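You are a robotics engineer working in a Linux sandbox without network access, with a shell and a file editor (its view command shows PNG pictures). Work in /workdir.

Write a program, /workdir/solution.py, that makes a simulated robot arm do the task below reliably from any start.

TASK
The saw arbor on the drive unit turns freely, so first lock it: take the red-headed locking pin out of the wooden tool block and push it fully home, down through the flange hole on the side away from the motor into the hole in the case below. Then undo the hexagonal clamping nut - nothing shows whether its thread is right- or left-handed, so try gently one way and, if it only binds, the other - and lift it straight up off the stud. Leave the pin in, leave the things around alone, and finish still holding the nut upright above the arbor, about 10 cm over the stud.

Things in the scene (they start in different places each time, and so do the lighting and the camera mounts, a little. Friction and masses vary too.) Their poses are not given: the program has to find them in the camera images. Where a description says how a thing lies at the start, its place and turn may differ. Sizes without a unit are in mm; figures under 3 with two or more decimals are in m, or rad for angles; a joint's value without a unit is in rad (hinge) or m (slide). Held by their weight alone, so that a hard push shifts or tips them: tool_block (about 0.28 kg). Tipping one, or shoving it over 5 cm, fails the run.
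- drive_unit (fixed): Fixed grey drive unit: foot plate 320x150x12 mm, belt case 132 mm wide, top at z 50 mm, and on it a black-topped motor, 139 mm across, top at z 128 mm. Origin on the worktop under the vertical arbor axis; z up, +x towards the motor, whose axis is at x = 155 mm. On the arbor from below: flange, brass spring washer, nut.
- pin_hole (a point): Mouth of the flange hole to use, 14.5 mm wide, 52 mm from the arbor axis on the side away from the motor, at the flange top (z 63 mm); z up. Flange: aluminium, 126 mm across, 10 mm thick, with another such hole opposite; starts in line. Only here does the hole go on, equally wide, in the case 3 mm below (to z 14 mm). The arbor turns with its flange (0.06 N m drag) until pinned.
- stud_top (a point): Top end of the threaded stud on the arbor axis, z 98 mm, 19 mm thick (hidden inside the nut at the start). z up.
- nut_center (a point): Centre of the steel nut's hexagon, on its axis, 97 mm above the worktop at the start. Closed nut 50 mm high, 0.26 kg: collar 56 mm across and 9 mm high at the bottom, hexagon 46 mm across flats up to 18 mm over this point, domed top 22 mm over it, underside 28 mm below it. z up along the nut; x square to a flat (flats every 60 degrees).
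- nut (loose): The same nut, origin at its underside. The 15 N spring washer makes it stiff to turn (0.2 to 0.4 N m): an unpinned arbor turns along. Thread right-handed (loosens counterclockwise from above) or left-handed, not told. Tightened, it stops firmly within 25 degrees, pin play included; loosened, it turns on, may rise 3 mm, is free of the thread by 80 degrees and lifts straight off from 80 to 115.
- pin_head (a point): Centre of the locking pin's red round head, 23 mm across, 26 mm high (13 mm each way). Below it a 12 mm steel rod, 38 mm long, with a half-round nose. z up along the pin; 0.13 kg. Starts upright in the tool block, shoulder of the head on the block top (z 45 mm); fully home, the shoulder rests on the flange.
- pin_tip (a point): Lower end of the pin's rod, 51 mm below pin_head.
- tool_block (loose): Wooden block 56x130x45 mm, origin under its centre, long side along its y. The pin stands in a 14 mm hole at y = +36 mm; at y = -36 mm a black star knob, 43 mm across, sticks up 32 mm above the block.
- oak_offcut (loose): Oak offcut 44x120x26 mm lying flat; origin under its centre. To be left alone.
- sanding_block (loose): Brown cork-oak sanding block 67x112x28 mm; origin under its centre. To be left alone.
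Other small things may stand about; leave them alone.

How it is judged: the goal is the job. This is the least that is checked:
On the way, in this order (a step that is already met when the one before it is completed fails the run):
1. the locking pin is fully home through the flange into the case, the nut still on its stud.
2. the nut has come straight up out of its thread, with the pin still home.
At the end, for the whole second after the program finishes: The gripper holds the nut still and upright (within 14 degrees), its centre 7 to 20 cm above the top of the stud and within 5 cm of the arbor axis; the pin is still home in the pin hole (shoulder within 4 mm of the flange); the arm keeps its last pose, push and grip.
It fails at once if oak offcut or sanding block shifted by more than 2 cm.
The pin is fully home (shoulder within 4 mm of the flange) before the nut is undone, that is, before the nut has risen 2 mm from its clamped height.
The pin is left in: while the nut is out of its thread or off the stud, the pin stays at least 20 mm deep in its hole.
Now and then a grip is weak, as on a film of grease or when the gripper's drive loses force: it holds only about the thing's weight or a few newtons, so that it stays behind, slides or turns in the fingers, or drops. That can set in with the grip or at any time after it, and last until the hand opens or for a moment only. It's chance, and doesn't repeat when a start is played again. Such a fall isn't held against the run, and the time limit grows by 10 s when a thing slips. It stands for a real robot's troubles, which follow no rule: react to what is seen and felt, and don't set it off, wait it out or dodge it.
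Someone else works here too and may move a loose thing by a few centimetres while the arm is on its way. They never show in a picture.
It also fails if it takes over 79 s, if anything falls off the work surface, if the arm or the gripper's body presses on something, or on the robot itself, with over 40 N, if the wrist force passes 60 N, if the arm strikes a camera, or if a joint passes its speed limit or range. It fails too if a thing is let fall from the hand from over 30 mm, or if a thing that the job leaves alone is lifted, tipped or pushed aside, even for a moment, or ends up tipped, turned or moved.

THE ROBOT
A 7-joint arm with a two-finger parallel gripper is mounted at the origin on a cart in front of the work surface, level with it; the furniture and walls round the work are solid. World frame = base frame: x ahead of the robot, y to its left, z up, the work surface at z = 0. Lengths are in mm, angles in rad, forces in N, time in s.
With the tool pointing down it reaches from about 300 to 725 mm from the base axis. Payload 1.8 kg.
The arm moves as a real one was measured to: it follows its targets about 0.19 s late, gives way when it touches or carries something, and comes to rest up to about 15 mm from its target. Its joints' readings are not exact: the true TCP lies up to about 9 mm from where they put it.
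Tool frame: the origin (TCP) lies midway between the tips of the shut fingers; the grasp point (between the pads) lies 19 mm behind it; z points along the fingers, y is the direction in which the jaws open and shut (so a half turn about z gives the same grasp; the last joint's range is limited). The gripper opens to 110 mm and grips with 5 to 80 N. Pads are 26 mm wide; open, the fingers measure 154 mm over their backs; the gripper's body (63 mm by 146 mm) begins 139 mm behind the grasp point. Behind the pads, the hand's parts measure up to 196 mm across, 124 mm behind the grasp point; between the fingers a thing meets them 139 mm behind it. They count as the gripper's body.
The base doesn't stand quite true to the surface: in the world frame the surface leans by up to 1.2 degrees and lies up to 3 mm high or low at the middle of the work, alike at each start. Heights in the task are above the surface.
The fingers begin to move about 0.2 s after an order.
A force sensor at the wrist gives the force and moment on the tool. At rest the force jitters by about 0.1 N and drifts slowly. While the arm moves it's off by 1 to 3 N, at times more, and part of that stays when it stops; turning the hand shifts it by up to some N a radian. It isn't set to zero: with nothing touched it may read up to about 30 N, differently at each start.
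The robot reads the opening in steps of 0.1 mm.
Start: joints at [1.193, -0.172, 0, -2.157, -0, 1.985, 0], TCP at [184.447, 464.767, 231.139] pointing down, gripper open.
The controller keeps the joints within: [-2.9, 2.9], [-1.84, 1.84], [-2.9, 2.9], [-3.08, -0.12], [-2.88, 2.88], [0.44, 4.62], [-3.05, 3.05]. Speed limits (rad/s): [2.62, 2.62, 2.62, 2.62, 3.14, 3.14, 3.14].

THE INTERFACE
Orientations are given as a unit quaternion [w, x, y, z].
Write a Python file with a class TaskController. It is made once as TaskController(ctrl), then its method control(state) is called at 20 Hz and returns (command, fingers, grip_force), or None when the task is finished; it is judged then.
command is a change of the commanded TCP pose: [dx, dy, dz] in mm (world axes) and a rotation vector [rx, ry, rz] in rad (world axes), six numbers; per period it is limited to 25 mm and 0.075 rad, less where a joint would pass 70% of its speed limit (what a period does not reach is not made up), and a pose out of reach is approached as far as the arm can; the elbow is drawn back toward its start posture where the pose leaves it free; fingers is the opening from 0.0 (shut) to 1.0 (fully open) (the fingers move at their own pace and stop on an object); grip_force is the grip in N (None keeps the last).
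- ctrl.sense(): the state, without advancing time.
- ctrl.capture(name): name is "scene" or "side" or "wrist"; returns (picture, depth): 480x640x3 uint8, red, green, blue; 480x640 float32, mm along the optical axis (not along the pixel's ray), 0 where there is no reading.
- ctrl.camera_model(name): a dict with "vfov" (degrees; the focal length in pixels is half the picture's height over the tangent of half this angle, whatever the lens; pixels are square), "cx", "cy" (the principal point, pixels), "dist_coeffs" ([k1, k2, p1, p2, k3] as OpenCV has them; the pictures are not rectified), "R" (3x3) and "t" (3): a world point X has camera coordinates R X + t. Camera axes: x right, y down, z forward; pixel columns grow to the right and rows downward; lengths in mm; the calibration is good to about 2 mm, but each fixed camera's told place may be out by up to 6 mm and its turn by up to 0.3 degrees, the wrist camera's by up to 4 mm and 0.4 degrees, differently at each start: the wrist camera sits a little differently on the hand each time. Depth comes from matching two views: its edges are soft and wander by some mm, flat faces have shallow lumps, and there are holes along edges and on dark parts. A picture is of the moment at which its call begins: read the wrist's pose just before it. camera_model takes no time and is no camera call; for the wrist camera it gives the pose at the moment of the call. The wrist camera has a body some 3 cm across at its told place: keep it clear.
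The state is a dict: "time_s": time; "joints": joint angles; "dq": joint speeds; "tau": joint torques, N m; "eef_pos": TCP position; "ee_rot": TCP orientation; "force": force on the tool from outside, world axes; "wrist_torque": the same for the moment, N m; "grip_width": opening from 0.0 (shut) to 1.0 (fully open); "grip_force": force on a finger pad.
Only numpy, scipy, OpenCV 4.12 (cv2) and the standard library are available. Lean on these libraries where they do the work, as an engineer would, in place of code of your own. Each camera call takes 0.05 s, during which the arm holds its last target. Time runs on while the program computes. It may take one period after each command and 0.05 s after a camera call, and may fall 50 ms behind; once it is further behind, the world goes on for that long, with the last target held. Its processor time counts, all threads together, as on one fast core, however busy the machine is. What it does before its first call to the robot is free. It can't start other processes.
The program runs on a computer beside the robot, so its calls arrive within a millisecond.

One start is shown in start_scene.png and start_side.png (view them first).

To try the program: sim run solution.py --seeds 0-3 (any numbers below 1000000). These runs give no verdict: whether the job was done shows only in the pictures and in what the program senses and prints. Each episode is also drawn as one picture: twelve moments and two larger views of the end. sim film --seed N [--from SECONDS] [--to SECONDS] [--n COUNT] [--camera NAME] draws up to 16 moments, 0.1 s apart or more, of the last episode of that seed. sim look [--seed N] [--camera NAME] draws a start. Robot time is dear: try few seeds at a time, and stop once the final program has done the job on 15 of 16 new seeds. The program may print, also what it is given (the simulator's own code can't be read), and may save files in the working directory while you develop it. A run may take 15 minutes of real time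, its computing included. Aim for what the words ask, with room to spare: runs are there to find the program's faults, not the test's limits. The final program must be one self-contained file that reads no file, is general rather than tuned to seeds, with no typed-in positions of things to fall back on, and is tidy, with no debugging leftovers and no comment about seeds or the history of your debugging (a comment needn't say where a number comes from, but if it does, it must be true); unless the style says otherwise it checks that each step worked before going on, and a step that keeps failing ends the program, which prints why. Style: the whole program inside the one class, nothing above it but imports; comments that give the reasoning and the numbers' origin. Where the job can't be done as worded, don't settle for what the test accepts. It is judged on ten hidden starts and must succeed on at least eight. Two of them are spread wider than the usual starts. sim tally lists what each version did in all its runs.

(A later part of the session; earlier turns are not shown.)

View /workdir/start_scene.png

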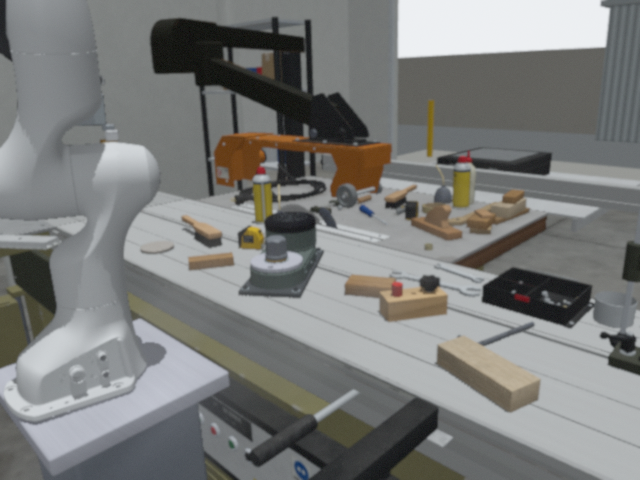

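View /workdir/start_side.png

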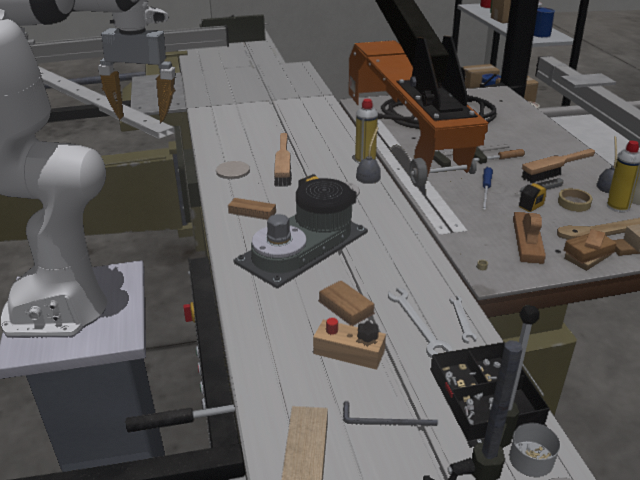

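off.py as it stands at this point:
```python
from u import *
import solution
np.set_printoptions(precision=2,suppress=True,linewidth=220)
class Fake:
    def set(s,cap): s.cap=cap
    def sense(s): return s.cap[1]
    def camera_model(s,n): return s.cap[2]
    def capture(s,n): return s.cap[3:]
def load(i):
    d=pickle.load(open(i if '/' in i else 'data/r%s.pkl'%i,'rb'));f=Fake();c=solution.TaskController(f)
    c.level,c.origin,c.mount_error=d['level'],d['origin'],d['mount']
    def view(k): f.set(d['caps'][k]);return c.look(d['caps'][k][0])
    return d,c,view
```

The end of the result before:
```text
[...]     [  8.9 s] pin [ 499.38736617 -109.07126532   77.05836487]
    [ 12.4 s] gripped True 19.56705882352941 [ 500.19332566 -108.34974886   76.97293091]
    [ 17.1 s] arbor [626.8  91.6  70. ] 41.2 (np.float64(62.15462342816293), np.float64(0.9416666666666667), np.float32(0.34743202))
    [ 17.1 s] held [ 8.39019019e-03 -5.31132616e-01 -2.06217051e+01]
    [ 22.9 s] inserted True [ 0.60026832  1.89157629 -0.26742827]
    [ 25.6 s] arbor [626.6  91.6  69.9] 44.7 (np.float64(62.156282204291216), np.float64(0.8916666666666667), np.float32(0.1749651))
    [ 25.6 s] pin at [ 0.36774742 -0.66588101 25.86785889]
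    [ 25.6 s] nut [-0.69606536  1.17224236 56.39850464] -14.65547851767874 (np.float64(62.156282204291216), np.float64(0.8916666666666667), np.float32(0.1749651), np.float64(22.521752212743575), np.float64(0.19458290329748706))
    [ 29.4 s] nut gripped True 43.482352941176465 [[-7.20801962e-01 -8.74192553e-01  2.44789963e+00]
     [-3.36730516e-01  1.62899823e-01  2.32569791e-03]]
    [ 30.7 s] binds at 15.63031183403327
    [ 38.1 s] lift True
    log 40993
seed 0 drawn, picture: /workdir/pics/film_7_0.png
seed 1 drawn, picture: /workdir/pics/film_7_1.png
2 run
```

View /workdir/pics/film_7_0.png

```bash
cd /workdir; cat > tr.py <<'E'
from off import *
import sys
d,c,view=load(sys.argv[1]);a,b,k=float(sys.argv[2]),float(sys.argv[3]),int(sys.argv[4])
for r in [r for r in d['log'] if a<=r['t']<=b][::k]:
    print('%.2f'%r['t'],r['pos'].round(1),(r['pos']-r['ref']).round(1),np.degrees(r['rerr']).round(1),'%.1f'%np.degrees(r['yaw']),r['load'][0].round(1),r['load'][1],'%.1f %.0f'%(r['width'],r['gf']))
E
cat > sh.py <<'E'
from off import *
import sys
d,c,view=load(sys.argv[1]);ims=[]
a,b=(float(sys.argv[2]),float(sys.argv[3])) if len(sys.argv)>2 else (1,999)
for cap in d['caps']:
    if a<=cap[1]['time_s']<=b:
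        im=cap[3][...,::-1].copy();cv2.putText(im,'%.1f'%cap[1]['time_s'],(5,30),0,1,(0,255,0),2);ims.append(im)
ims=ims[:12]
while len(ims)%3:ims.append(ims[0]*0)
cv2.imwrite('t.png',np.vstack([np.hstack(ims[i:i+3]) for i in range(0,len(ims),3)]))
E
python3 sh.py 33107; python3 tr.py 33107 6 45 4
```

View /workdir/t.png

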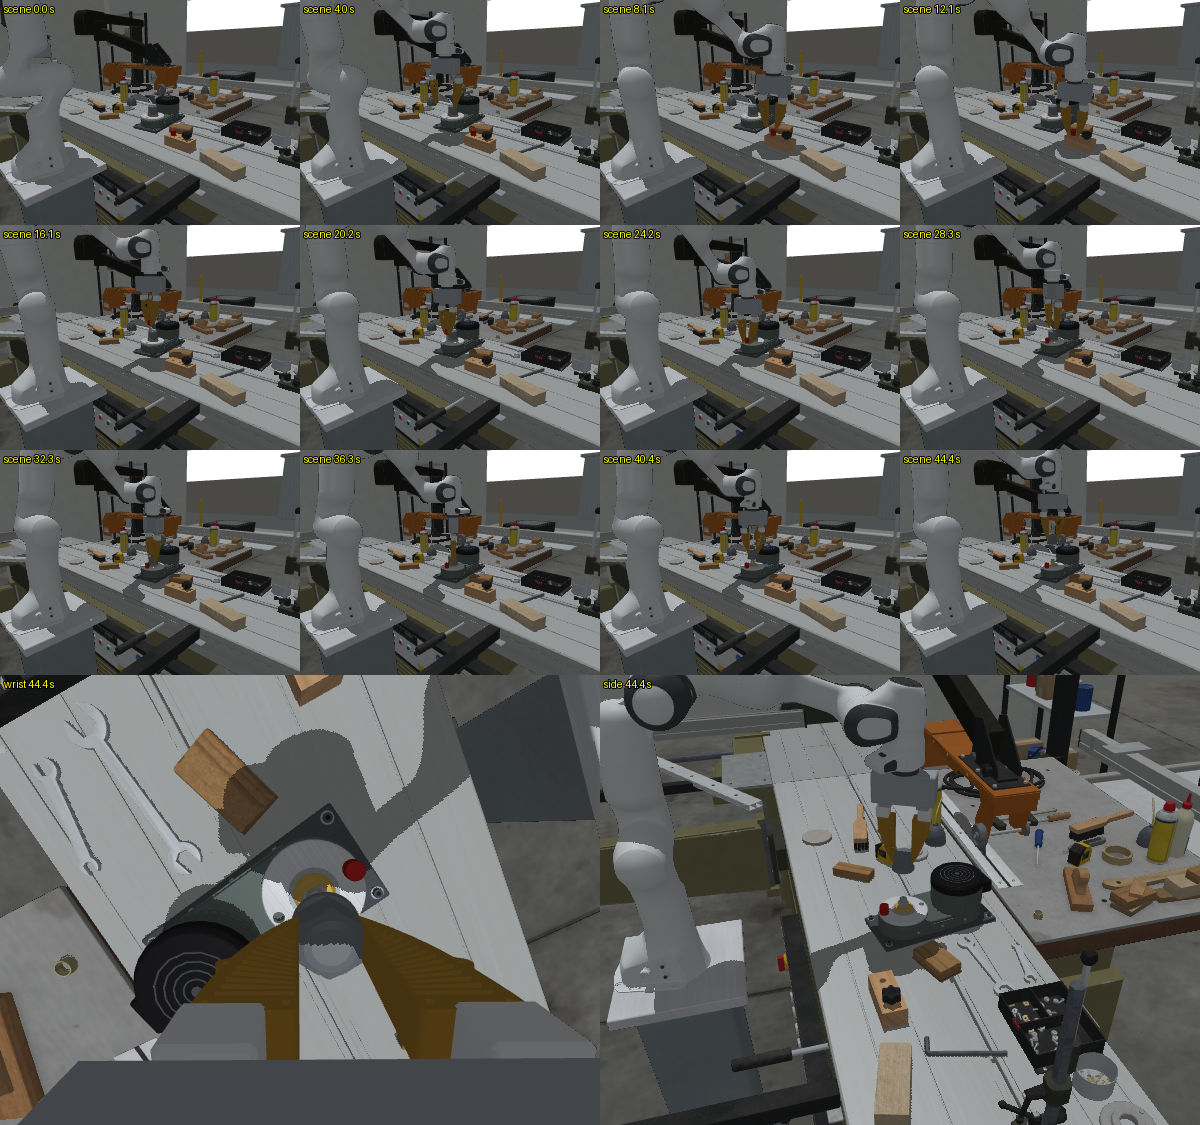

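```text
6.00 [ 411.6 -270.9  148. ] [ 4.   2.2 -2. ] [-0.3  0.1  0.8] 8.8 [ 3.2 -0.8  0.2] [-0.1   0.03  0.05] 46.0 0
6.20 [ 407.7 -276.5  146.8] [ 0.1 -3.4 -3.2] [-0.3  0.4  0.1] 8.1 [ 2.1 -1.7  0.2] [-0.16  0.11  0.05] 46.0 0
6.40 [ 406.3 -279.2  148.2] [-1.3 -6.1 -1.8] [-0.4  0.4 -0.2] 7.8 [ 2.  -1.9 -0.1] [-0.19  0.1   0.05] 46.0 0
6.60 [ 408.5 -276.4  149.3] [ 0.9 -3.3 -0.7] [-0.5  0.4  0.2] 8.2 [ 2.3 -1.6 -0. ] [-0.12  0.06  0.04] 46.0 0
6.80 [ 408.5 -275.1  150.5] [ 0.9 -2.   0.5] [-0.3  0.3 -0. ] 8.0 [ 2.1 -1.4  0.1] [-0.14  0.09  0.06] 46.0 0
7.00 [ 408.  -275.8  151.4] [-0.1 -3.   2. ] [-0.1  0.1 -0.3] 7.7 [ 2.  -1.4  0.1] [-0.18  0.12  0.05] 46.0 0
7.25 [ 408.6 -273.4  150.8] [-9.6 -5.5 14.3] [ 0.   0.1 -0. ] 8.0 [ 2.1 -1.8 -0.3] [-0.23  0.1   0.05] 46.0 0
7.45 [ 409.9 -264.1  145.8] [-24.8  -4.3  30.3] [0.6 0.4 0.4] 8.4 [ 1.5 -1.4  0.6] [-0.21  0.19  0.05] 46.0 0
7.65 [ 423.4 -254.4  129.4] [-25.6  -1.6  32.2] [0.7 0.2 1.1] 9.1 [ 1.7 -1.9  0.5] [-0.21  0.09  0.06] 46.0 0
7.85 [ 437.3 -246.3  105. ] [-15.9   4.4  13.1] [0.6 0.3 1.1] 9.1 [ 2.9 -1.3 -0.1] [-0.17  0.03  0.05] 46.0 0
8.05 [ 444.6 -244.3   89.6] [-8.6  6.4 -2.3] [0.3 0.4 0.4] 8.4 [ 2.5 -0.8 -0.9] [-0.14  0.04  0.05] 46.0 0
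8.25 [ 448.6 -249.1   89.6] [-4.6  1.6 -2.2] [ 0.   0.1 -0.1] 7.9 [ 1.9 -1.8  0.1] [-0.14  0.15  0.05] 46.0 0
8.45 [ 454.2 -253.9   95.2] [ 1.  -3.2  3.4] [-0.3 -0.6 -0.3] 7.8 [ 2.1 -1.9  0.7] [-0.21  0.1   0.05] 46.0 0
8.65 [ 455.5 -251.    93.5] [ 2.3 -0.2  1.7] [-0.2 -0.4  0.1] 8.1 [ 2.2 -2.  -0.1] [-0.13  0.12  0.05] 46.0 0
8.85 [ 453.9 -250.    89.5] [ 0.7  0.7 -2.3] [-0.  -0.   0.1] 8.1 [ 2.2 -1.3 -0.5] [-0.14  0.1   0.05] 46.0 0
9.05 [ 453.4 -252.4   89.9] [ 0.2 -1.7 -2. ] [-0.1 -0.1 -0.1] 7.9 [ 1.8 -2.1 -0. ] [-0.2   0.12  0.05] 46.0 0
9.25 [ 455.4 -252.1   91.1] [ 2.2 -1.4 -0.8] [-0.1 -0.3 -0. ] 8.0 [ 2.2 -1.7  0.4] [-0.17  0.1   0.05] 46.0 0
9.50 [ 455.2 -250.4   90.8] [ 1.3 -0.4  0.7] [ 0.  -0.1  0.1] 8.1 [ 2.2 -1.6 -0.1] [-0.16  0.1   0.06] 46.0 0
9.70 [ 454.5 -251.    90.7] [-0.4 -2.2  3.3] [ 0.  -0.1  0. ] 8.0 [ 2.1 -2.   0.1] [-0.2   0.12  0.06] 46.0 0
9.90 [ 455.5 -249.2   90.6] [ 0.5 -0.4  6.2] [ 0.1 -0.1  0. ] 8.0 [-0.   0.6  0.1] [ 0.02 -0.02  0.  ] 46.0 0
10.10 [ 455.2 -246.7   87.6] [ 0.3  2.  10.3] [0.2 0.2 0. ] 8.0 [0.6 0.7 0.4] [ 0.03 -0.06 -0.  ] 46.0 0
10.30 [ 451.1 -246.5   79.9] [-3.8  2.2 11.3] [ 0.5  0.9 -0.1] 7.9 [0.2 0.3 0.4] [ 0.01 -0.03 -0.01] 46.0 0
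10.50 [ 452.7 -248.5   69.9] [-2.2  0.3  9. ] [ 0.3  0.5 -0.2] 7.8 [0.3 0.4 0.5] [-0.01 -0.04 -0.01] 46.0 0
10.70 [ 454.1 -247.9   60. ] [-0.8  0.8  3.4] [ 0.1  0.3 -0.1] 7.9 [0.7 0.5 0.1] [ 0.03 -0.04 -0.02] 46.0 0
10.90 [ 454.3 -248.2   55.2] [-0.6  0.6 -1.2] [ 0.1  0.3 -0.1] 7.9 [ 0.4  0.7 -0.1] [ 0.03 -0.02 -0.01] 46.0 0
11.10 [ 454.8 -249.5   55.2] [-0.1 -0.7 -1.2] [-0.   0.1 -0.2] 7.8 [ 0.2  0.2 -0.1] [ 0.01 -0.03  0.  ] 46.0 0
11.30 [ 455.2 -249.    55.2] [ 0.3 -0.2 -1.2] [ 0.   0.1 -0.1] 7.9 [0.  0.4 0. ] [ 0.02 -0.02 -0.01] 46.0 0
11.50 [ 455.5 -248.4   55.2] [ 0.6  0.3 -1.2] [ 0.   0.1 -0.1] 7.9 [ 0.1  0.7 -0.3] [ 0.03 -0.02 -0.01] 46.0 0
11.70 [ 455.2 -248.9   55.2] [ 0.3 -0.2 -1.2] [ 0.   0.1 -0.1] 7.9 [ 0.1  0.5 -0.2] [ 0.02 -0.02  0.  ] 46.0 0
11.90 [ 455.2 -249.    55.2] [ 0.3 -0.2 -1.2] [ 0.1  0.  -0.2] 7.8 [ 0.4  0.5 -0.2] [ 0.02 -0.03  0.01] 46.0 0
12.10 [ 455.6 -248.5   55.2] [ 0.7  0.3 -1.1] [ 0.1  0.  -0.1] 7.9 [ 0.3  0.5 -0.3] [ 0.02 -0.03  0.01] 46.0 0
12.30 [ 455.9 -248.7   55.9] [ 0.9  0.  -0.5] [ 0.  -0.  -0.1] 7.9 [ 0.1  0.8 -0.3] [ 0.03 -0.02  0.  ] 46.0 0
12.50 [ 456.  -249.2   56.6] [ 1.1 -0.4  0.2] [ 0.  -0.1 -0.2] 7.8 [0.4 0.6 0.2] [ 0.02 -0.02 -0.  ] 46.0 0
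12.70 [ 456.2 -248.8   56.6] [ 1.3 -0.1  0.2] [ 0.  -0.1 -0.1] 7.9 [ 0.4  0.7 -0.1] [ 0.04 -0.01 -0.  ] 46.0 0
12.90 [ 456.  -248.5   56.5] [1.1 0.2 0.1] [ 0.1 -0.1 -0.1] 7.9 [0.6 0.9 0.1] [ 0.06 -0.09 -0.  ] 19.7 40
13.15 [ 456.  -248.5   56.4] [ 1.1  0.3 -1.7] [ 0.1 -0.1 -0.1] 7.9 [ 0.9  0.6 -0.1] [ 0.02 -0.13 -0.01] 19.7 40
13.35 [ 455.8 -248.5   56.5] [ 0.8  0.3 -6.2] [ 0.1 -0.1 -0.1] 7.9 [ 0.4  0.5 -1.1] [ 0.02 -0.04 -0.  ] 19.7 40
13.55 [ 456.3 -249.    58.6] [  1.4  -0.2 -10.6] [-0.  -0.3 -0.2] 7.8 [ 0.   0.9 -1.8] [0.03 0.02 0.01] 19.7 40
13.75 [ 457.1 -249.2   65.9] [  2.2  -0.4 -11. ] [-0.1 -0.6 -0.1] 7.9 [ 0.3  0.6 -1.5] [-0.   -0.02  0.  ] 19.7 40
13.95 [ 454.8 -247.5   75.9] [-0.1  1.3 -8.8] [-0.  -0.5 -0.1] 7.9 [-0.2  0.2 -1.4] [-0.16 -0.1   0.  ] 19.7 40
14.15 [ 454.5 -247.6   85.4] [-0.5  1.2 -6.6] [-0.  -0.4 -0.1] 7.9 [ 0.3  0.9 -1.3] [-0.09 -0.08 -0.  ] 19.7 40
14.35 [ 454.5 -247.5   92. ] [-0.5  1.3 -5.7] [ 0.1 -0.1  0.1] 8.1 [ 0.4  0.6 -1.4] [ 0.01 -0.02 -0.  ] 19.7 40
14.55 [ 455.  -248.2   97. ] [ 0.1  0.5 -3.9] [ 0.1 -0.   0.1] 8.1 [ 0.2  0.6 -1.4] [-0.   -0.02 -0.  ] 19.7 40
14.75 [ 455.1 -249.   101.4] [  0.1  -0.2 -11.5] [ 0.  -0.1  0.1] 8.1 [ 0.1  0.4 -1.2] [ 0.01 -0.02  0.01] 19.7 40
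14.95 [ 453.6 -248.   108.3] [ -1.3   0.8 -55.2] [0.2 0.3 0.1] 8.1 [-0.3  0.5 -3.6] [ 0.    0.   -0.01] 19.7 40
15.15 [ 454.6 -247.7  148. ] [ -1.4  -4.2 -27. ] [0.5 0.6 0.2] 8.2 [-0.3  1.2 -1.4] [-0.01 -0.06 -0.01] 19.7 40
15.35 [ 458.9 -247.1  184.1] [ -4.5 -38.7   9.1] [-0.1 -0.7  0.5] 8.5 [-0.2 -0.8 -0.2] [-0.17  0.04 -0.  ] 19.7 40
15.55 [ 464.1 -222.8  185.7] [-10.7 -68.6  10.7] [-0.1 -0.3  0.9] 8.9 [-0.4 -1.8 -1.4] [-0.24  0.05 -0.  ] 19.7 40
15.75 [ 476.1 -169.3  179.3] [-10.6 -71.5   4.3] [-0.1  0.6  1.2] 9.2 [ 1.4 -0.2 -1.8] [-0.04 -0.09 -0.  ] 19.7 40
15.95 [ 488.2 -109.3  179.2] [ -7.2 -52.9   4.2] [-0.7  0.8  1.6] 9.6 [ 0.6  1.7 -1.5] [ 0.14 -0.14 -0.01] 19.7 40
16.15 [495.4 -62.9 180.5] [ -2.3 -17.8   6.9] [-0.8  0.7  1.5] 9.5 [ 0.9  2.1 -1.8] [ 0.27 -0.13 -0.  ] 19.7 40
16.35 [495.3 -44.3 178.3] [-2.5  0.8 23.4] [-0.4  0.8  0.8] 8.8 [ 0.4  1.3 -0.6] [ 0.19 -0.11 -0.01] 19.7 40
16.55 [491.4 -46.6 165.8] [-6.3 -1.6 15.8] [-0.3  0.7  0.1] 8.1 [-0.1  0.8 -1.2] [ 0.01 -0.08 -0.  ] 19.7 40
16.75 [490.9 -48.4 153. ] [-6.9 -3.3  3. ] [-0.2  0.4 -0.2] 7.8 [-0.1  0.4 -1.7] [-0.03 -0.04 -0.  ] 19.7 40
16.95 [493.7 -44.5 149.5] [-4.1  0.5 -0.5] [-0.   0.1  0.2] 8.2 [ 0.4  0.3 -1.5] [ 0.04 -0.08 -0.  ] 19.7 40
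17.15 [494.5 -43.5 149.6] [-3.3  1.5 -0.4] [-0.  -0.   0.1] 8.1 [-0.   0.6 -1.1] [ 0.04 -0.05 -0.01] 19.7 40
17.35 [495.1 -45.8 150.1] [-2.6 -0.7  0.1] [ 0.1 -0.1 -0.1] 7.9 [ 0.2  0.2 -1.5] [-0.02 -0.03 -0.  ] 19.7 40
17.55 [497.4 -44.9 150.5] [-0.4  0.1  0.5] [ 0.1 -0.2 -0. ] 8.0 [ 0.3  0.6 -1.7] [-0.01 -0.04 -0.01] 19.7 40
17.75 [498.4 -43.  149.5] [ 0.7  2.1 -0.5] [ 0.2 -0.1  0. ] 8.0 [ 0.1  0.8 -1.5] [ 0.02 -0.05  0.  ] 19.7 40
17.95 [498.4 -44.  149.3] [ 0.6  1.  -0.7] [ 0.3 -0.1 -0.1] 7.9 [ 0.1  0.9 -1.2] [-0.01 -0.04 -0.  ] 19.7 40
18.20 [498.9 -44.2 149.8] [-10.7 -12.2   0.1] [ 0.3 -0.1 -0.2] 7.8 [-0.1 -0.  -1.6] [-0.07  0.   -0.  ] 19.7 40
18.40 [505.6 -35.1 151.2] [-11.6 -11.5   2. ] [ 0.3 -0.4 -0.1] 7.9 [-0.   0.3 -1.1] [-0.06  0.03 -0.01] 19.7 40
18.60 [518.2 -20.2 150.7] [1.  3.4 8. ] [ 0.5 -0.6 -0.1] 7.9 [-0.1  1.4 -0.9] [ 0.08 -0.09  0.  ] 19.7 40
18.80 [521.1 -17.5 142.9] [ 3.9  6.2 11.1] [0.3 0.2 0. ] 8.0 [ 0.2  1.3 -1.4] [ 0.03 -0.08 -0.01] 19.7 40
19.00 [519.5 -21.5 134. ] [ 2.4  2.2 11.7] [ 0.2  0.7 -0.2] 7.8 [ 0.1  0.  -1.2] [ 0.   -0.08 -0.01] 19.7 40
19.20 [520.3 -24.3 123.7] [ 3.2 -0.6  4.1] [ 0.1  0.2 -0.3] 7.7 [ 0.2  0.3 -1. ] [-0.01 -0.1  -0.01] 19.7 40
19.40 [516.6 -23.  115.9] [-0.6  0.6 -3.6] [ 0.   0.3 -0.1] 7.9 [-0.2  0.3 -2.1] [ 0.01 -0.02 -0.01] 19.7 40
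19.60 [517.2 -22.3 115.8] [ 0.   1.3 -3.8] [ 0.   0.2 -0. ] 8.0 [ 0.6  1.  -1.3] [ 0.05 -0.09 -0.01] 19.7 40
19.80 [518.  -24.1 117.4] [ 0.9 -0.5 -2.2] [-0.  -0.  -0.2] 7.8 [ 0.1  0.8 -1.3] [-0.   -0.04 -0.  ] 19.7 40
20.00 [518.9 -24.2 119.6] [ 1.8 -0.6  0. ] [-0.  -0.3 -0.2] 7.8 [ 0.3  0.6 -1.1] [ 0.01 -0.04 -0.01] 19.7 40
20.20 [519.2 -22.9 120. ] [2.  0.7 0.4] [-0.1 -0.3 -0.1] 7.9 [ 0.4  0.7 -1.1] [ 0.05 -0.05  0.  ] 19.7 40
20.40 [519.1 -23.7 120. ] [ 2.  -0.   0.4] [-0.1 -0.3 -0.1] 7.9 [ 0.1  0.5 -1.3] [ 0.02 -0.02  0.  ] 19.7 40
20.60 [519.1 -24.4 120. ] [ 1.9 -0.8  0.4] [-0.1 -0.3 -0.2] 7.8 [ 0.6  0.4 -1.3] [ 0.   -0.04 -0.  ] 19.7 40
20.85 [519.1 -23.2 119.9] [1.9 0.4 0.7] [-0.1 -0.3 -0.1] 7.9 [-0.2 -0.1  0.6] [ 0.01  0.   -0.  ] 19.7 40
21.05 [518.5 -23.5 119.5] [1.3 0.2 1.8] [-0.1 -0.2 -0.1] 7.9 [-0.3 -0.   0.3] [0.01 0.01 0.  ] 19.7 40
21.25 [517.1 -24.3 118.4] [-0.  -0.7  3.3] [-0.1 -0.1 -0.2] 7.8 [-0.  -0.1  0.4] [-0.01 -0.01  0.01] 19.7 40
21.45 [515.2 -23.7 116.8] [-2.  -0.   5.2] [-0.   0.1 -0.1] 7.9 [-0.1  0.1  0.3] [ 0.01 -0.01 -0.01] 19.7 40
21.65 [512.9 -23.2 114.5] [-4.3  0.5  7. ] [-0.   0.4 -0. ] 8.0 [-0.2  0.5  0.4] [ 0.01 -0.03  0.  ] 19.7 40
21.85 [513.8 -23.8 111.3] [-3.4 -0.1  8.4] [-0.   0.4 -0. ] 8.0 [0.5 0.2 2.3] [ 0.07 -0.11 -0.01] 19.7 40
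22.05 [517.2 -23.4 104.9] [0.  0.2 6.8] [-0.  -0.1  0. ] 8.0 [0.1 0.5 1. ] [ 0.18 -0.19 -0.01] 19.7 40
22.25 [517.3 -23.1  95.9] [0.1 0.6 2.8] [0.  0.1 0.1] 8.1 [0.2 0.2 0.2] [ 0.09 -0.33 -0.  ] 19.7 40
22.45 [517.4 -22.8  92.5] [0.2 0.9 4.3] [0.  0.2 0.1] 8.1 [0.4 1.1 0.8] [ 0.33 -0.23  0.  ] 19.7 40
22.65 [517.2 -22.6  90. ] [0.  1.  6.3] [ 0.  -0.   0.1] 8.1 [0.1 1.4 1.1] [ 0.58 -0.24 -0.  ] 19.7 40
22.85 [517.2 -22.5  84.3] [0.  1.2 4.8] [ 0.  -0.1  0.1] 8.1 [0.8 2.3 0.9] [ 0.75 -0.31 -0.01] 19.7 40
23.05 [517.3 -22.4  78.8] [0.1 1.2 2.7] [0.  0.  0.1] 8.1 [0.1 2.2 1.4] [ 0.92 -0.29 -0.01] 19.7 40
23.25 [517.4 -22.4  75.8] [0.2 1.2 2.3] [0.  0.1 0.1] 8.1 [0.3 3.  1.2] [ 1.08 -0.24 -0.02] 19.7 40
23.45 [517.3 -22.4  74.2] [0.1 1.3 2.2] [ 0.  -0.   0.1] 8.1 [-1.   3.5  4. ] [ 1.25  0.18 -0.01] 19.7 40
23.65 [517.3 -22.4  74.2] [0.2 1.2 2.6] [ 0.  -0.   0.1] 8.1 [-0.7  3.8  4.6] [ 1.46  0.13 -0.02] 19.7 40
23.85 [517.4 -22.4  74.1] [0.2 1.2 2.6] [ 0.  -0.   0.1] 8.1 [-1.2  4.6  6.4] [ 1.63  0.31 -0.02] 19.7 40
24.05 [517.3 -22.5  74.1] [0.2 1.2 2. ] [ 0.  -0.   0.1] 8.1 [-1.4  5.   7.4] [ 1.82  0.43 -0.02] 19.7 40
24.25 [516.6 -27.4  70.3] [-0.6 -3.7 -1.8] [-0.  -0.1 -0.4] 7.6 [-0.3  2.3  5.6] [0.87 0.01 0.02] 43.8 3
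24.45 [518.4 -28.   70.3] [ 1.2 -4.3 -2.7] [-0.1 -0.4 -0.4] 7.6 [-1.4 -0.2  6.4] [-0.1   0.35 -0.02] 46.0 2
24.65 [518.5 -27.8  70.4] [  1.3  -4.1 -19.7] [-0.1 -0.4 -0.3] 7.7 [-1.8 -0.5  5.5] [-0.23  0.42 -0.01] 46.0 2
24.85 [519.1 -26.5  74.7] [  1.9  -2.9 -43.6] [-0.1 -0.4 -0.1] 7.9 [-0.3 -0.1  0.2] [0.03 0.04 0.01] 46.0 0
25.05 [519.7 -25.9  97.7] [  2.5  -2.2 -45.1] [-0.2 -0.1 -0.1] 7.9 [-0.  -0.   0.8] [0.02 0.01 0.01] 46.0 0
25.25 [520.8 -25.8 129.2] [  4.7  -0.9 -20.8] [-0.2 -0.4 -0. ] 8.0 [ 0.5 -1.   2.5] [ 0.01 -0.   -0.01] 46.0 0
25.45 [517.6 -25.9 146. ] [16.1 15.3 -4. ] [-0.2 -0.4 -0. ] 8.0 [-0.4  0.7  2. ] [0.11 0.03 0.  ] 46.0 0
25.65 [510.6 -35.8 148. ] [13.   9.7 -2. ] [-0.2 -0.1  0.1] 8.1 [0.1 0.3 1.6] [ 0.04 -0.04  0.  ] 46.0 0
25.85 [500.9 -48.9 146.7] [ 3.3 -3.5 -3.3] [-0.1  0.2 -0.1] 7.9 [-0.4 -0.9  1.4] [-0.09  0.03  0.  ] 46.0 0
26.05 [497.3 -49.7 149.8] [-0.3 -4.2 -0.2] [-0.1 -0.1  0. ] 8.0 [-0.5 -0.2  1.7] [-0.01  0.03  0.  ] 46.0 0
26.25 [496.8 -46.6 151.9] [-0.8 -1.1  1.9] [-0.1 -0.2  0.4] 8.4 [-0.   0.   1.6] [ 0.02 -0.02 -0.  ] 46.0 0
26.45 [496.1 -45.8 151.1] [-1.5 -0.3  1.1] [-0.1 -0.1  0.5] 8.5 [-0.4 -0.   1.4] [0.02 0.02 0.  ] 46.0 0
26.70 [495.9 -45.8 151. ] [-8.2 -3.2  1.8] [-0.1 -0.1  2.8] 8.5 [-0.3  0.   1.5] [ 0.01  0.01 -0.01] 46.0 0
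26.90 [496.3 -44.9 150.2] [-30.  -12.    3.7] [-0.1 -0.   8.7] 6.4 [-1.2 -0.6  1.4] [-0.04  0.11  0.01] 62.1 0
27.10 [509.7 -37.4 149.6] [-42.  -15.6   6.2] [-0.2 -0.2 11.1] -0.3 [ 0.  -0.6  1.6] [-0.03  0.1   0.03] 65.9 0
27.30 [535.7 -24.5 147.2] [-31.6  -9.6   5.8] [-0.2 -0.5  8.1] -8.8 [ 0.4 -0.9  0.8] [0.02 0.05 0.03] 65.9 0
27.50 [556.6 -15.1 141.6] [-11.5  -0.5   0.2] [-0.1 -0.4  2.1] -15.1 [ 0.5 -0.2  2. ] [ 0.07 -0.02  0.03] 65.9 0
27.70 [565.1 -13.6 138. ] [-3.   1.  -3.4] [-0.   0.2 -0.6] -17.8 [-0.  -1.4  1. ] [-0.    0.01  0.04] 65.9 0
27.90 [569.9 -13.7 140.9] [ 1.8  0.9 -0.5] [-0.   0.1 -0.8] -17.9 [ 0.1 -1.3  1.7] [0.02 0.01 0.05] 65.9 0
28.10 [570.3 -13.7 141.7] [2.2 0.9 0.3] [-0.   0.  -0.7] -17.9 [-0.1 -1.3  1.6] [0.   0.04 0.05] 65.9 0
28.30 [570.  -13.7 141.6] [1.9 0.9 0.2] [-0.   0.1 -0.5] -17.7 [-0.3 -1.   1.5] [0.01 0.04 0.05] 65.9 0
28.50 [569.9 -14.3 141.6] [1.8 0.3 0.2] [-0.   0.1 -0.2] -17.4 [-0.2 -1.4  1.4] [0.01 0.04 0.04] 65.9 0
28.70 [569.6 -14.9 141.3] [ 1.5 -0.3 -0.1] [-0.   0.1 -0.1] -17.3 [ 0.1 -1.2  1.6] [0.01 0.02 0.04] 65.9 0
28.90 [568.5 -14.9 140.3] [ 0.4 -0.3 -0.9] [-0.   0.3 -0. ] -17.2 [0. 0. 0.] [0. 0. 0.] 65.9 0
29.10 [568.1 -14.9 140.3] [-0.  -0.3  2.4] [-0.   0.3 -0. ] -17.2 [0.1 0.1 0.1] [-0.   -0.02 -0.01] 65.9 0
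29.30 [566.3 -14.9 139.5] [-1.7 -0.3  8.3] [-0.   0.4 -0. ] -17.2 [0.  0.  0.2] [-0.   -0.03 -0.01] 65.9 0
29.50 [562.7 -14.8 134.7] [-5.4 -0.2 12.1] [-0.   0.7  0. ] -17.2 [-0.2  0.6  0.3] [-0.   -0.01 -0.01] 65.9 0
29.70 [562.9 -14.9 126.8] [-5.2 -0.3 13.1] [-0.   0.2  0. ] -17.2 [ 0.3  0.1 -0.4] [ 0.   -0.01 -0.  ] 65.9 0
29.90 [563.3 -15.  116. ] [-4.8 -0.4 10.1] [-0.   0.1  0. ] -17.2 [ 0.1  0.4 -0.6] [ 0.02  0.03 -0.  ] 65.9 0
30.10 [565.6 -15.1 105.6] [-2.5 -0.5  4.9] [-0.   0.1  0. ] -17.2 [-0.1 -0.2  0.3] [ 0.01 -0.   -0.  ] 65.9 0
30.30 [567.2 -15.1  99.2] [-0.9 -0.5 -0.2] [ 0.   0.1 -0. ] -17.2 [ 0.3  0.  -0.3] [ 0.01 -0.01 -0.01] 65.9 0
30.50 [567.8 -15.1  98.3] [-0.3 -0.5 -1.1] [0.  0.1 0. ] -17.2 [ 0.3  0.1 -0.2] [ 0.01  0.   -0.  ] 65.9 0
30.70 [568.  -14.6  98.3] [-0.1 -0.  -1. ] [0. 0. 0.] -17.1 [0.1 0.2 0. ] [ 0.  0. -0.] 65.9 0
30.90 [568.  -14.5  98.4] [-0.1  0.1 -1. ] [0.  0.  0.1] -17.1 [0.1 0.1 0.1] [ 0.01  0.   -0.01] 65.9 0
31.10 [568.  -14.5  98.3] [-0.1  0.1 -1. ] [0.  0.  0.1] -17.1 [0.1 0.2 0.4] [0. 0. 0.] 65.9 0
31.30 [568.  -14.5  98.4] [-0.1  0.1 -1. ] [0.  0.  0.1] -17.1 [0.  0.1 0.4] [ 0.01  0.01 -0.01] 65.9 0
31.50 [568.  -14.5  98.3] [-0.1  0.1 -1. ] [0.  0.  0.1] -17.1 [0.3 0.1 0.1] [ 0.01  0.   -0.  ] 65.9 0
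31.70 [568.  -14.5  98.3] [-0.1  0.1 -1. ] [0.  0.  0.1] -17.1 [0.3 0.1 0.1] [ 0.01  0.01 -0.01] 65.9 0
31.90 [568.  -14.5  98.4] [-0.1  0.1 -1. ] [0.  0.  0.1] -17.1 [ 0.1  0.1 -0.1] [ 0.01  0.01 -0.01] 65.9 0
32.10 [568.4 -14.7  98.8] [ 0.3 -0.1 -0.5] [-0. -0.  0.] -17.1 [ 0.2 -0.1 -0.1] [-0.01 -0.    0.01] 65.9 0
32.30 [568.9 -14.3  99.5] [0.8 0.3 0.1] [ 0.1 -0.1 -0. ] -17.2 [-2.6  1.1  0.9] [ 0.43  1.06 -0.04] 43.5 60
32.55 [568.9 -14.1  99.5] [0.8 0.5 0.1] [ 0.1 -0.1 -3.3] -17.1 [-3.2 -0.1  1. ] [-0.11  1.2  -0.07] 43.5 60
32.75 [568.9 -14.1  99.4] [0.8 0.5 0.1] [ 0.1 -0.1 -4.6] -14.9 [-2.7  0.2  0.4] [-0.06  1.07 -0.08] 43.5 60
32.95 [568.8 -14.2  99.4] [0.7 0.4 0. ] [ 0.1 -0.1 -4.9] -11.8 [-1.9 -1.  -1.3] [-0.55  0.81 -0.11] 43.5 60
33.15 [568.6 -14.2  99.3] [ 0.5  0.4 -0.1] [ 0.1 -0.1 -5.1] -8.5 [-1.6 -0.3 -1.5] [-0.49  0.86 -0.19] 43.5 60
33.35 [568.6 -14.1  99.2] [ 0.5  0.5 -0.2] [ 0.1 -0.1 -5.4] -5.4 [-0.   0.8 -2.9] [-0.05  0.35 -0.44] 43.5 60
33.55 [568.6 -14.   99.1] [ 0.5  0.6 -0.2] [ 0.1 -0.1 -6.1] -2.7 [ 0.3  1.  -3.3] [-0.09  0.04 -0.82] 43.5 60
33.75 [568.5 -13.9  99.1] [ 0.4  0.7 -0.3] [ 0.1 -0.1  4.3] -1.2 [ 0.8  1.1 -3.5] [-0.02 -0.07 -0.65] 43.5 60
33.95 [568.5 -13.9  99.1] [ 0.4  0.7 -0.3] [ 0.1 -0.1  4.6] -4.3 [-0.8  0.7 -2.4] [-0.08  0.35 -0.16] 43.5 60
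34.15 [568.5 -13.9  99.1] [ 0.4  0.7 -0.3] [ 0.1 -0.1  5. ] -7.3 [-0.8  0.3 -1.7] [-0.21  0.49 -0.  ] 43.5 60
34.35 [568.6 -13.9  99.1] [ 0.5  0.7 -0.2] [ 0.  -0.1  5.2] -10.5 [ 0.4  0.  -0.5] [-0.19  0.09  0.03] 43.5 60
34.55 [568.8 -14.1  99.3] [ 0.7  0.5 -0. ] [-0.  -0.1  5.3] -13.9 [ 0.2  0.  -1. ] [-0.17 -0.14  0.05] 43.5 60
34.75 [568.9 -14.3  99.4] [0.8 0.3 0. ] [-0.1 -0.1  5.4] -17.3 [-0.4 -0.1 -0.1] [-0.12  0.19  0.06] 43.5 60
34.95 [569.  -14.7  99.5] [ 0.9 -0.1  0.1] [-0.1 -0.1  5.4] -20.7 [-1.1 -0.4  0.3] [-0.04  0.42  0.06] 43.5 60
35.15 [569.1 -15.   99.6] [ 1.  -0.4  0.2] [-0.1 -0.1  5.4] -24.1 [-1.3 -0.7  0.4] [0.01 0.51 0.09] 43.5 60
35.35 [569.2 -15.1  99.6] [ 1.1 -0.5  0.3] [-0.2 -0.1  5.5] -27.4 [-1.4 -0.3  0.9] [0.11 0.49 0.09] 43.5 60
35.55 [569.1 -15.1  99.6] [ 1.1 -0.5  0.3] [-0.2 -0.1  5.6] -30.8 [-1.2 -0.3  0.1] [0.19 0.35 0.11] 43.5 60
35.75 [569.3 -15.1  99.8] [ 1.2 -0.5  0.4] [-0.1 -0.2  5.6] -34.2 [-0.9 -0.2 -1.1] [0.2  0.19 0.09] 43.5 60
35.95 [569.5 -15.2  99.9] [ 1.4 -0.6  0.6] [-0.  -0.2  5.6] -37.7 [-0.5 -0.1 -1.3] [0.18 0.04 0.09] 43.5 60
36.15 [569.7 -15.2 100.1] [ 1.6 -0.6  0.7] [-0.  -0.2  5.6] -41.1 [-1.  -0.6 -1.4] [0.17 0.08 0.09] 43.5 60
36.35 [569.7 -15.2 100.2] [ 1.6 -0.6  0.8] [-0.  -0.1  5.6] -44.6 [-1.2 -1.2 -1.6] [0.18 0.06 0.11] 43.5 60
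36.55 [569.6 -15.2 100.2] [ 1.5 -0.6  0.9] [-0.  -0.   7.4] -48.0 [-0.7 -0.9 -1.3] [0.19 0.08 0.12] 43.5 60
36.75 [569.5 -15.2 100.4] [ 1.4 -0.6  1. ] [0.  0.  9.4] -52.8 [-1.7 -0.9 -1. ] [0.24 0.19 0.1 ] 43.5 60
36.95 [569.5 -14.8 100.7] [ 1.4 -0.2  1.4] [0.  0.  9.7] -59.3 [-1.5 -0.8 -0.3] [0.27 0.26 0.13] 43.5 60
37.15 [569.7 -14.4 101. ] [1.6 0.2 1.7] [0.  0.  9.8] -66.2 [-2.5 -1.2  0.5] [0.37 0.31 0.11] 43.5 60
37.35 [570.  -14.1 101.4] [1.9 0.5 2.1] [0.  0.  9.8] -73.0 [-2.4 -1.3  0.8] [0.38 0.37 0.12] 43.5 60
37.55 [569.9 -14.2 101.8] [1.8 0.4 2.4] [0.  0.1 9.8] -79.9 [-3.  -2.   0.9] [0.38 0.5  0.13] 43.5 60
37.75 [569.7 -14.7 102.2] [ 1.7 -0.1  2.8] [0.  0.1 9.8] -86.8 [-3.5 -2.1  1.9] [0.37 0.61 0.14] 43.5 60
37.95 [569.6 -14.9 102.2] [ 1.5 -0.3  2.8] [0.  0.1 9.7] -93.7 [-3.8 -1.8  2.3] [0.4  0.69 0.14] 43.5 60
38.15 [569.4 -14.8 102.1] [ 1.3 -0.2  2.8] [0.  0.2 9.8] -100.6 [-5.  -1.9  2.2] [0.43 0.77 0.14] 43.5 60
38.35 [569.4 -14.4 102.1] [1.3 0.2 2.8] [0.  0.2 9.8] -107.4 [-5.  -1.6  2.5] [0.5  0.74 0.14] 43.5 60
38.55 [569.3 -14.3 102.1] [1.3 0.3 2.8] [0.  0.2 1.9] -114.3 [-6.1 -1.6  2.3] [0.51 0.9  0.15] 43.5 60
38.75 [569.3 -14.2 102.1] [1.2 0.4 2.8] [ 0.   0.2 -1.2] -117.4 [-5.8 -2.1  2. ] [0.17 0.88 0.09] 43.5 60
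38.95 [569.3 -14.2 102.1] [ 0.   0.  -0.1] [ 0.   0.2 -0.6] -116.8 [0. 0. 0.] [0. 0. 0.] 43.5 60
39.15 [569.4 -14.2 102.3] [ 0.1 -0.  -1.5] [ 0.   0.2 -0.2] -116.4 [-0.6  0.1 -1. ] [-0.06  0.11  0.01] 43.5 60
39.35 [569.4 -14.2 102.5] [ 0.1  0.  -4.5] [0.  0.2 0. ] -116.2 [-0.9 -0.3 -1.6] [-0.1   0.24  0.03] 43.5 60
39.55 [569.4 -14.1 103.2] [ 0.1  0.1 -8.5] [0.  0.1 0. ] -116.2 [ 0.2 -0.5 -4.7] [-0.14 -0.09  0.04] 43.5 60
39.75 [569.4 -14.  105.3] [  0.1   0.1 -11.8] [0.  0.1 0. ] -116.2 [ 1.  -0.9 -5.5] [-0.25 -0.35  0.03] 43.5 60
39.95 [569.6 -13.9 113.3] [ 0.3  0.3 -9.6] [ 0.1 -0.2  0. ] -116.2 [ 1.8 -0.2 -5.3] [-0.03 -0.65  0.03] 43.5 60
40.15 [571.3 -12.2 124.3] [ 2.   2.  -4.3] [ 0.2 -0.5  0.1] -116.1 [ 2.1 -0.  -4.7] [-0.04 -0.77  0.02] 43.5 60
40.35 [570.4 -12.5 130.2] [ 1.1  1.6 -3.7] [ 0.3 -0.2  0.1] -116.1 [ 2.4 -0.3 -4.7] [-0.06 -0.77  0.02] 43.5 60
40.55 [569.4 -13.4 132.1] [ 0.1  0.7 -6.1] [ 0.3 -0.  -0. ] -116.2 [ 2.4 -0.2 -4.9] [-0.09 -0.76  0.03] 43.5 60
40.75 [569.7 -12.8 137.1] [ 0.4  1.4 -4. ] [0.3 0.  0.1] -116.1 [ 2.2 -0.4 -4.8] [-0.06 -0.79  0.02] 43.5 60
40.95 [570.1 -13.1 142.9] [0.7 1.1 0.8] [ 0.2 -0.1  0.2] -116.0 [ 2.  -0.3 -4.6] [-0.05 -0.77  0.01] 43.5 60
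41.20 [569.2 -14.6 143.8] [-0.1 -0.4 -5. ] [ 0.1 -0.   0.2] -116.0 [ 2.3 -0.2 -4.9] [-0.06 -0.79  0.02] 43.5 60
41.40 [568.5 -14.1 145.3] [ -0.8   0.  -19.6] [0.1 0.2 0.3] -115.9 [ 2.2 -0.4 -5.6] [-0.06 -0.79  0.02] 43.5 60
41.60 [568.9 -13.6 159.1] [ -0.5   0.6 -25.5] [0.1 0.3 0.4] -115.8 [ 2.5 -0.3 -5.4] [-0.05 -0.8   0.02] 43.5 60
41.80 [569.7 -13.9 182.6] [  0.4   0.3 -19.5] [0.1 0.1 0.4] -115.8 [ 2.  -0.5 -4.3] [-0.06 -0.79  0.02] 43.5 60
42.00 [569.4 -14.1 203.8] [ 0.1  0.1 -7.9] [ 0.1 -0.1  0.3] -115.9 [ 2.6 -0.4 -4.4] [-0.06 -0.76  0.02] 43.5 60
42.20 [569.5 -14.  214.7] [0.2 0.1 2.6] [ 0.1 -0.2  0.1] -116.1 [ 2.3  0.1 -4.2] [-0.05 -0.76  0.02] 43.5 60
42.40 [569.  -14.  215.1] [-0.3  0.2  3. ] [-0.  -0.1  0. ] -116.2 [ 2.1 -0.2 -4.8] [-0.06 -0.77  0.01] 43.5 60
42.60 [568.7 -14.3 214.7] [-0.6 -0.1  2.6] [-0. -0.  0.] -116.2 [ 2.2 -0.5 -4.7] [-0.07 -0.78  0.02] 43.5 60
42.80 [568.4 -14.3 213.2] [-0.9 -0.2  1.1] [ 0.   0.1 -0. ] -116.2 [ 2.4 -0.2 -4.7] [-0.06 -0.79  0.02] 43.5 60
43.00 [568.2 -14.1 212. ] [-1.1  0.1 -0.1] [0.  0.3 0. ] -116.2 [ 2.2 -0.3 -4.7] [-0.05 -0.79  0.03] 43.5 60
```

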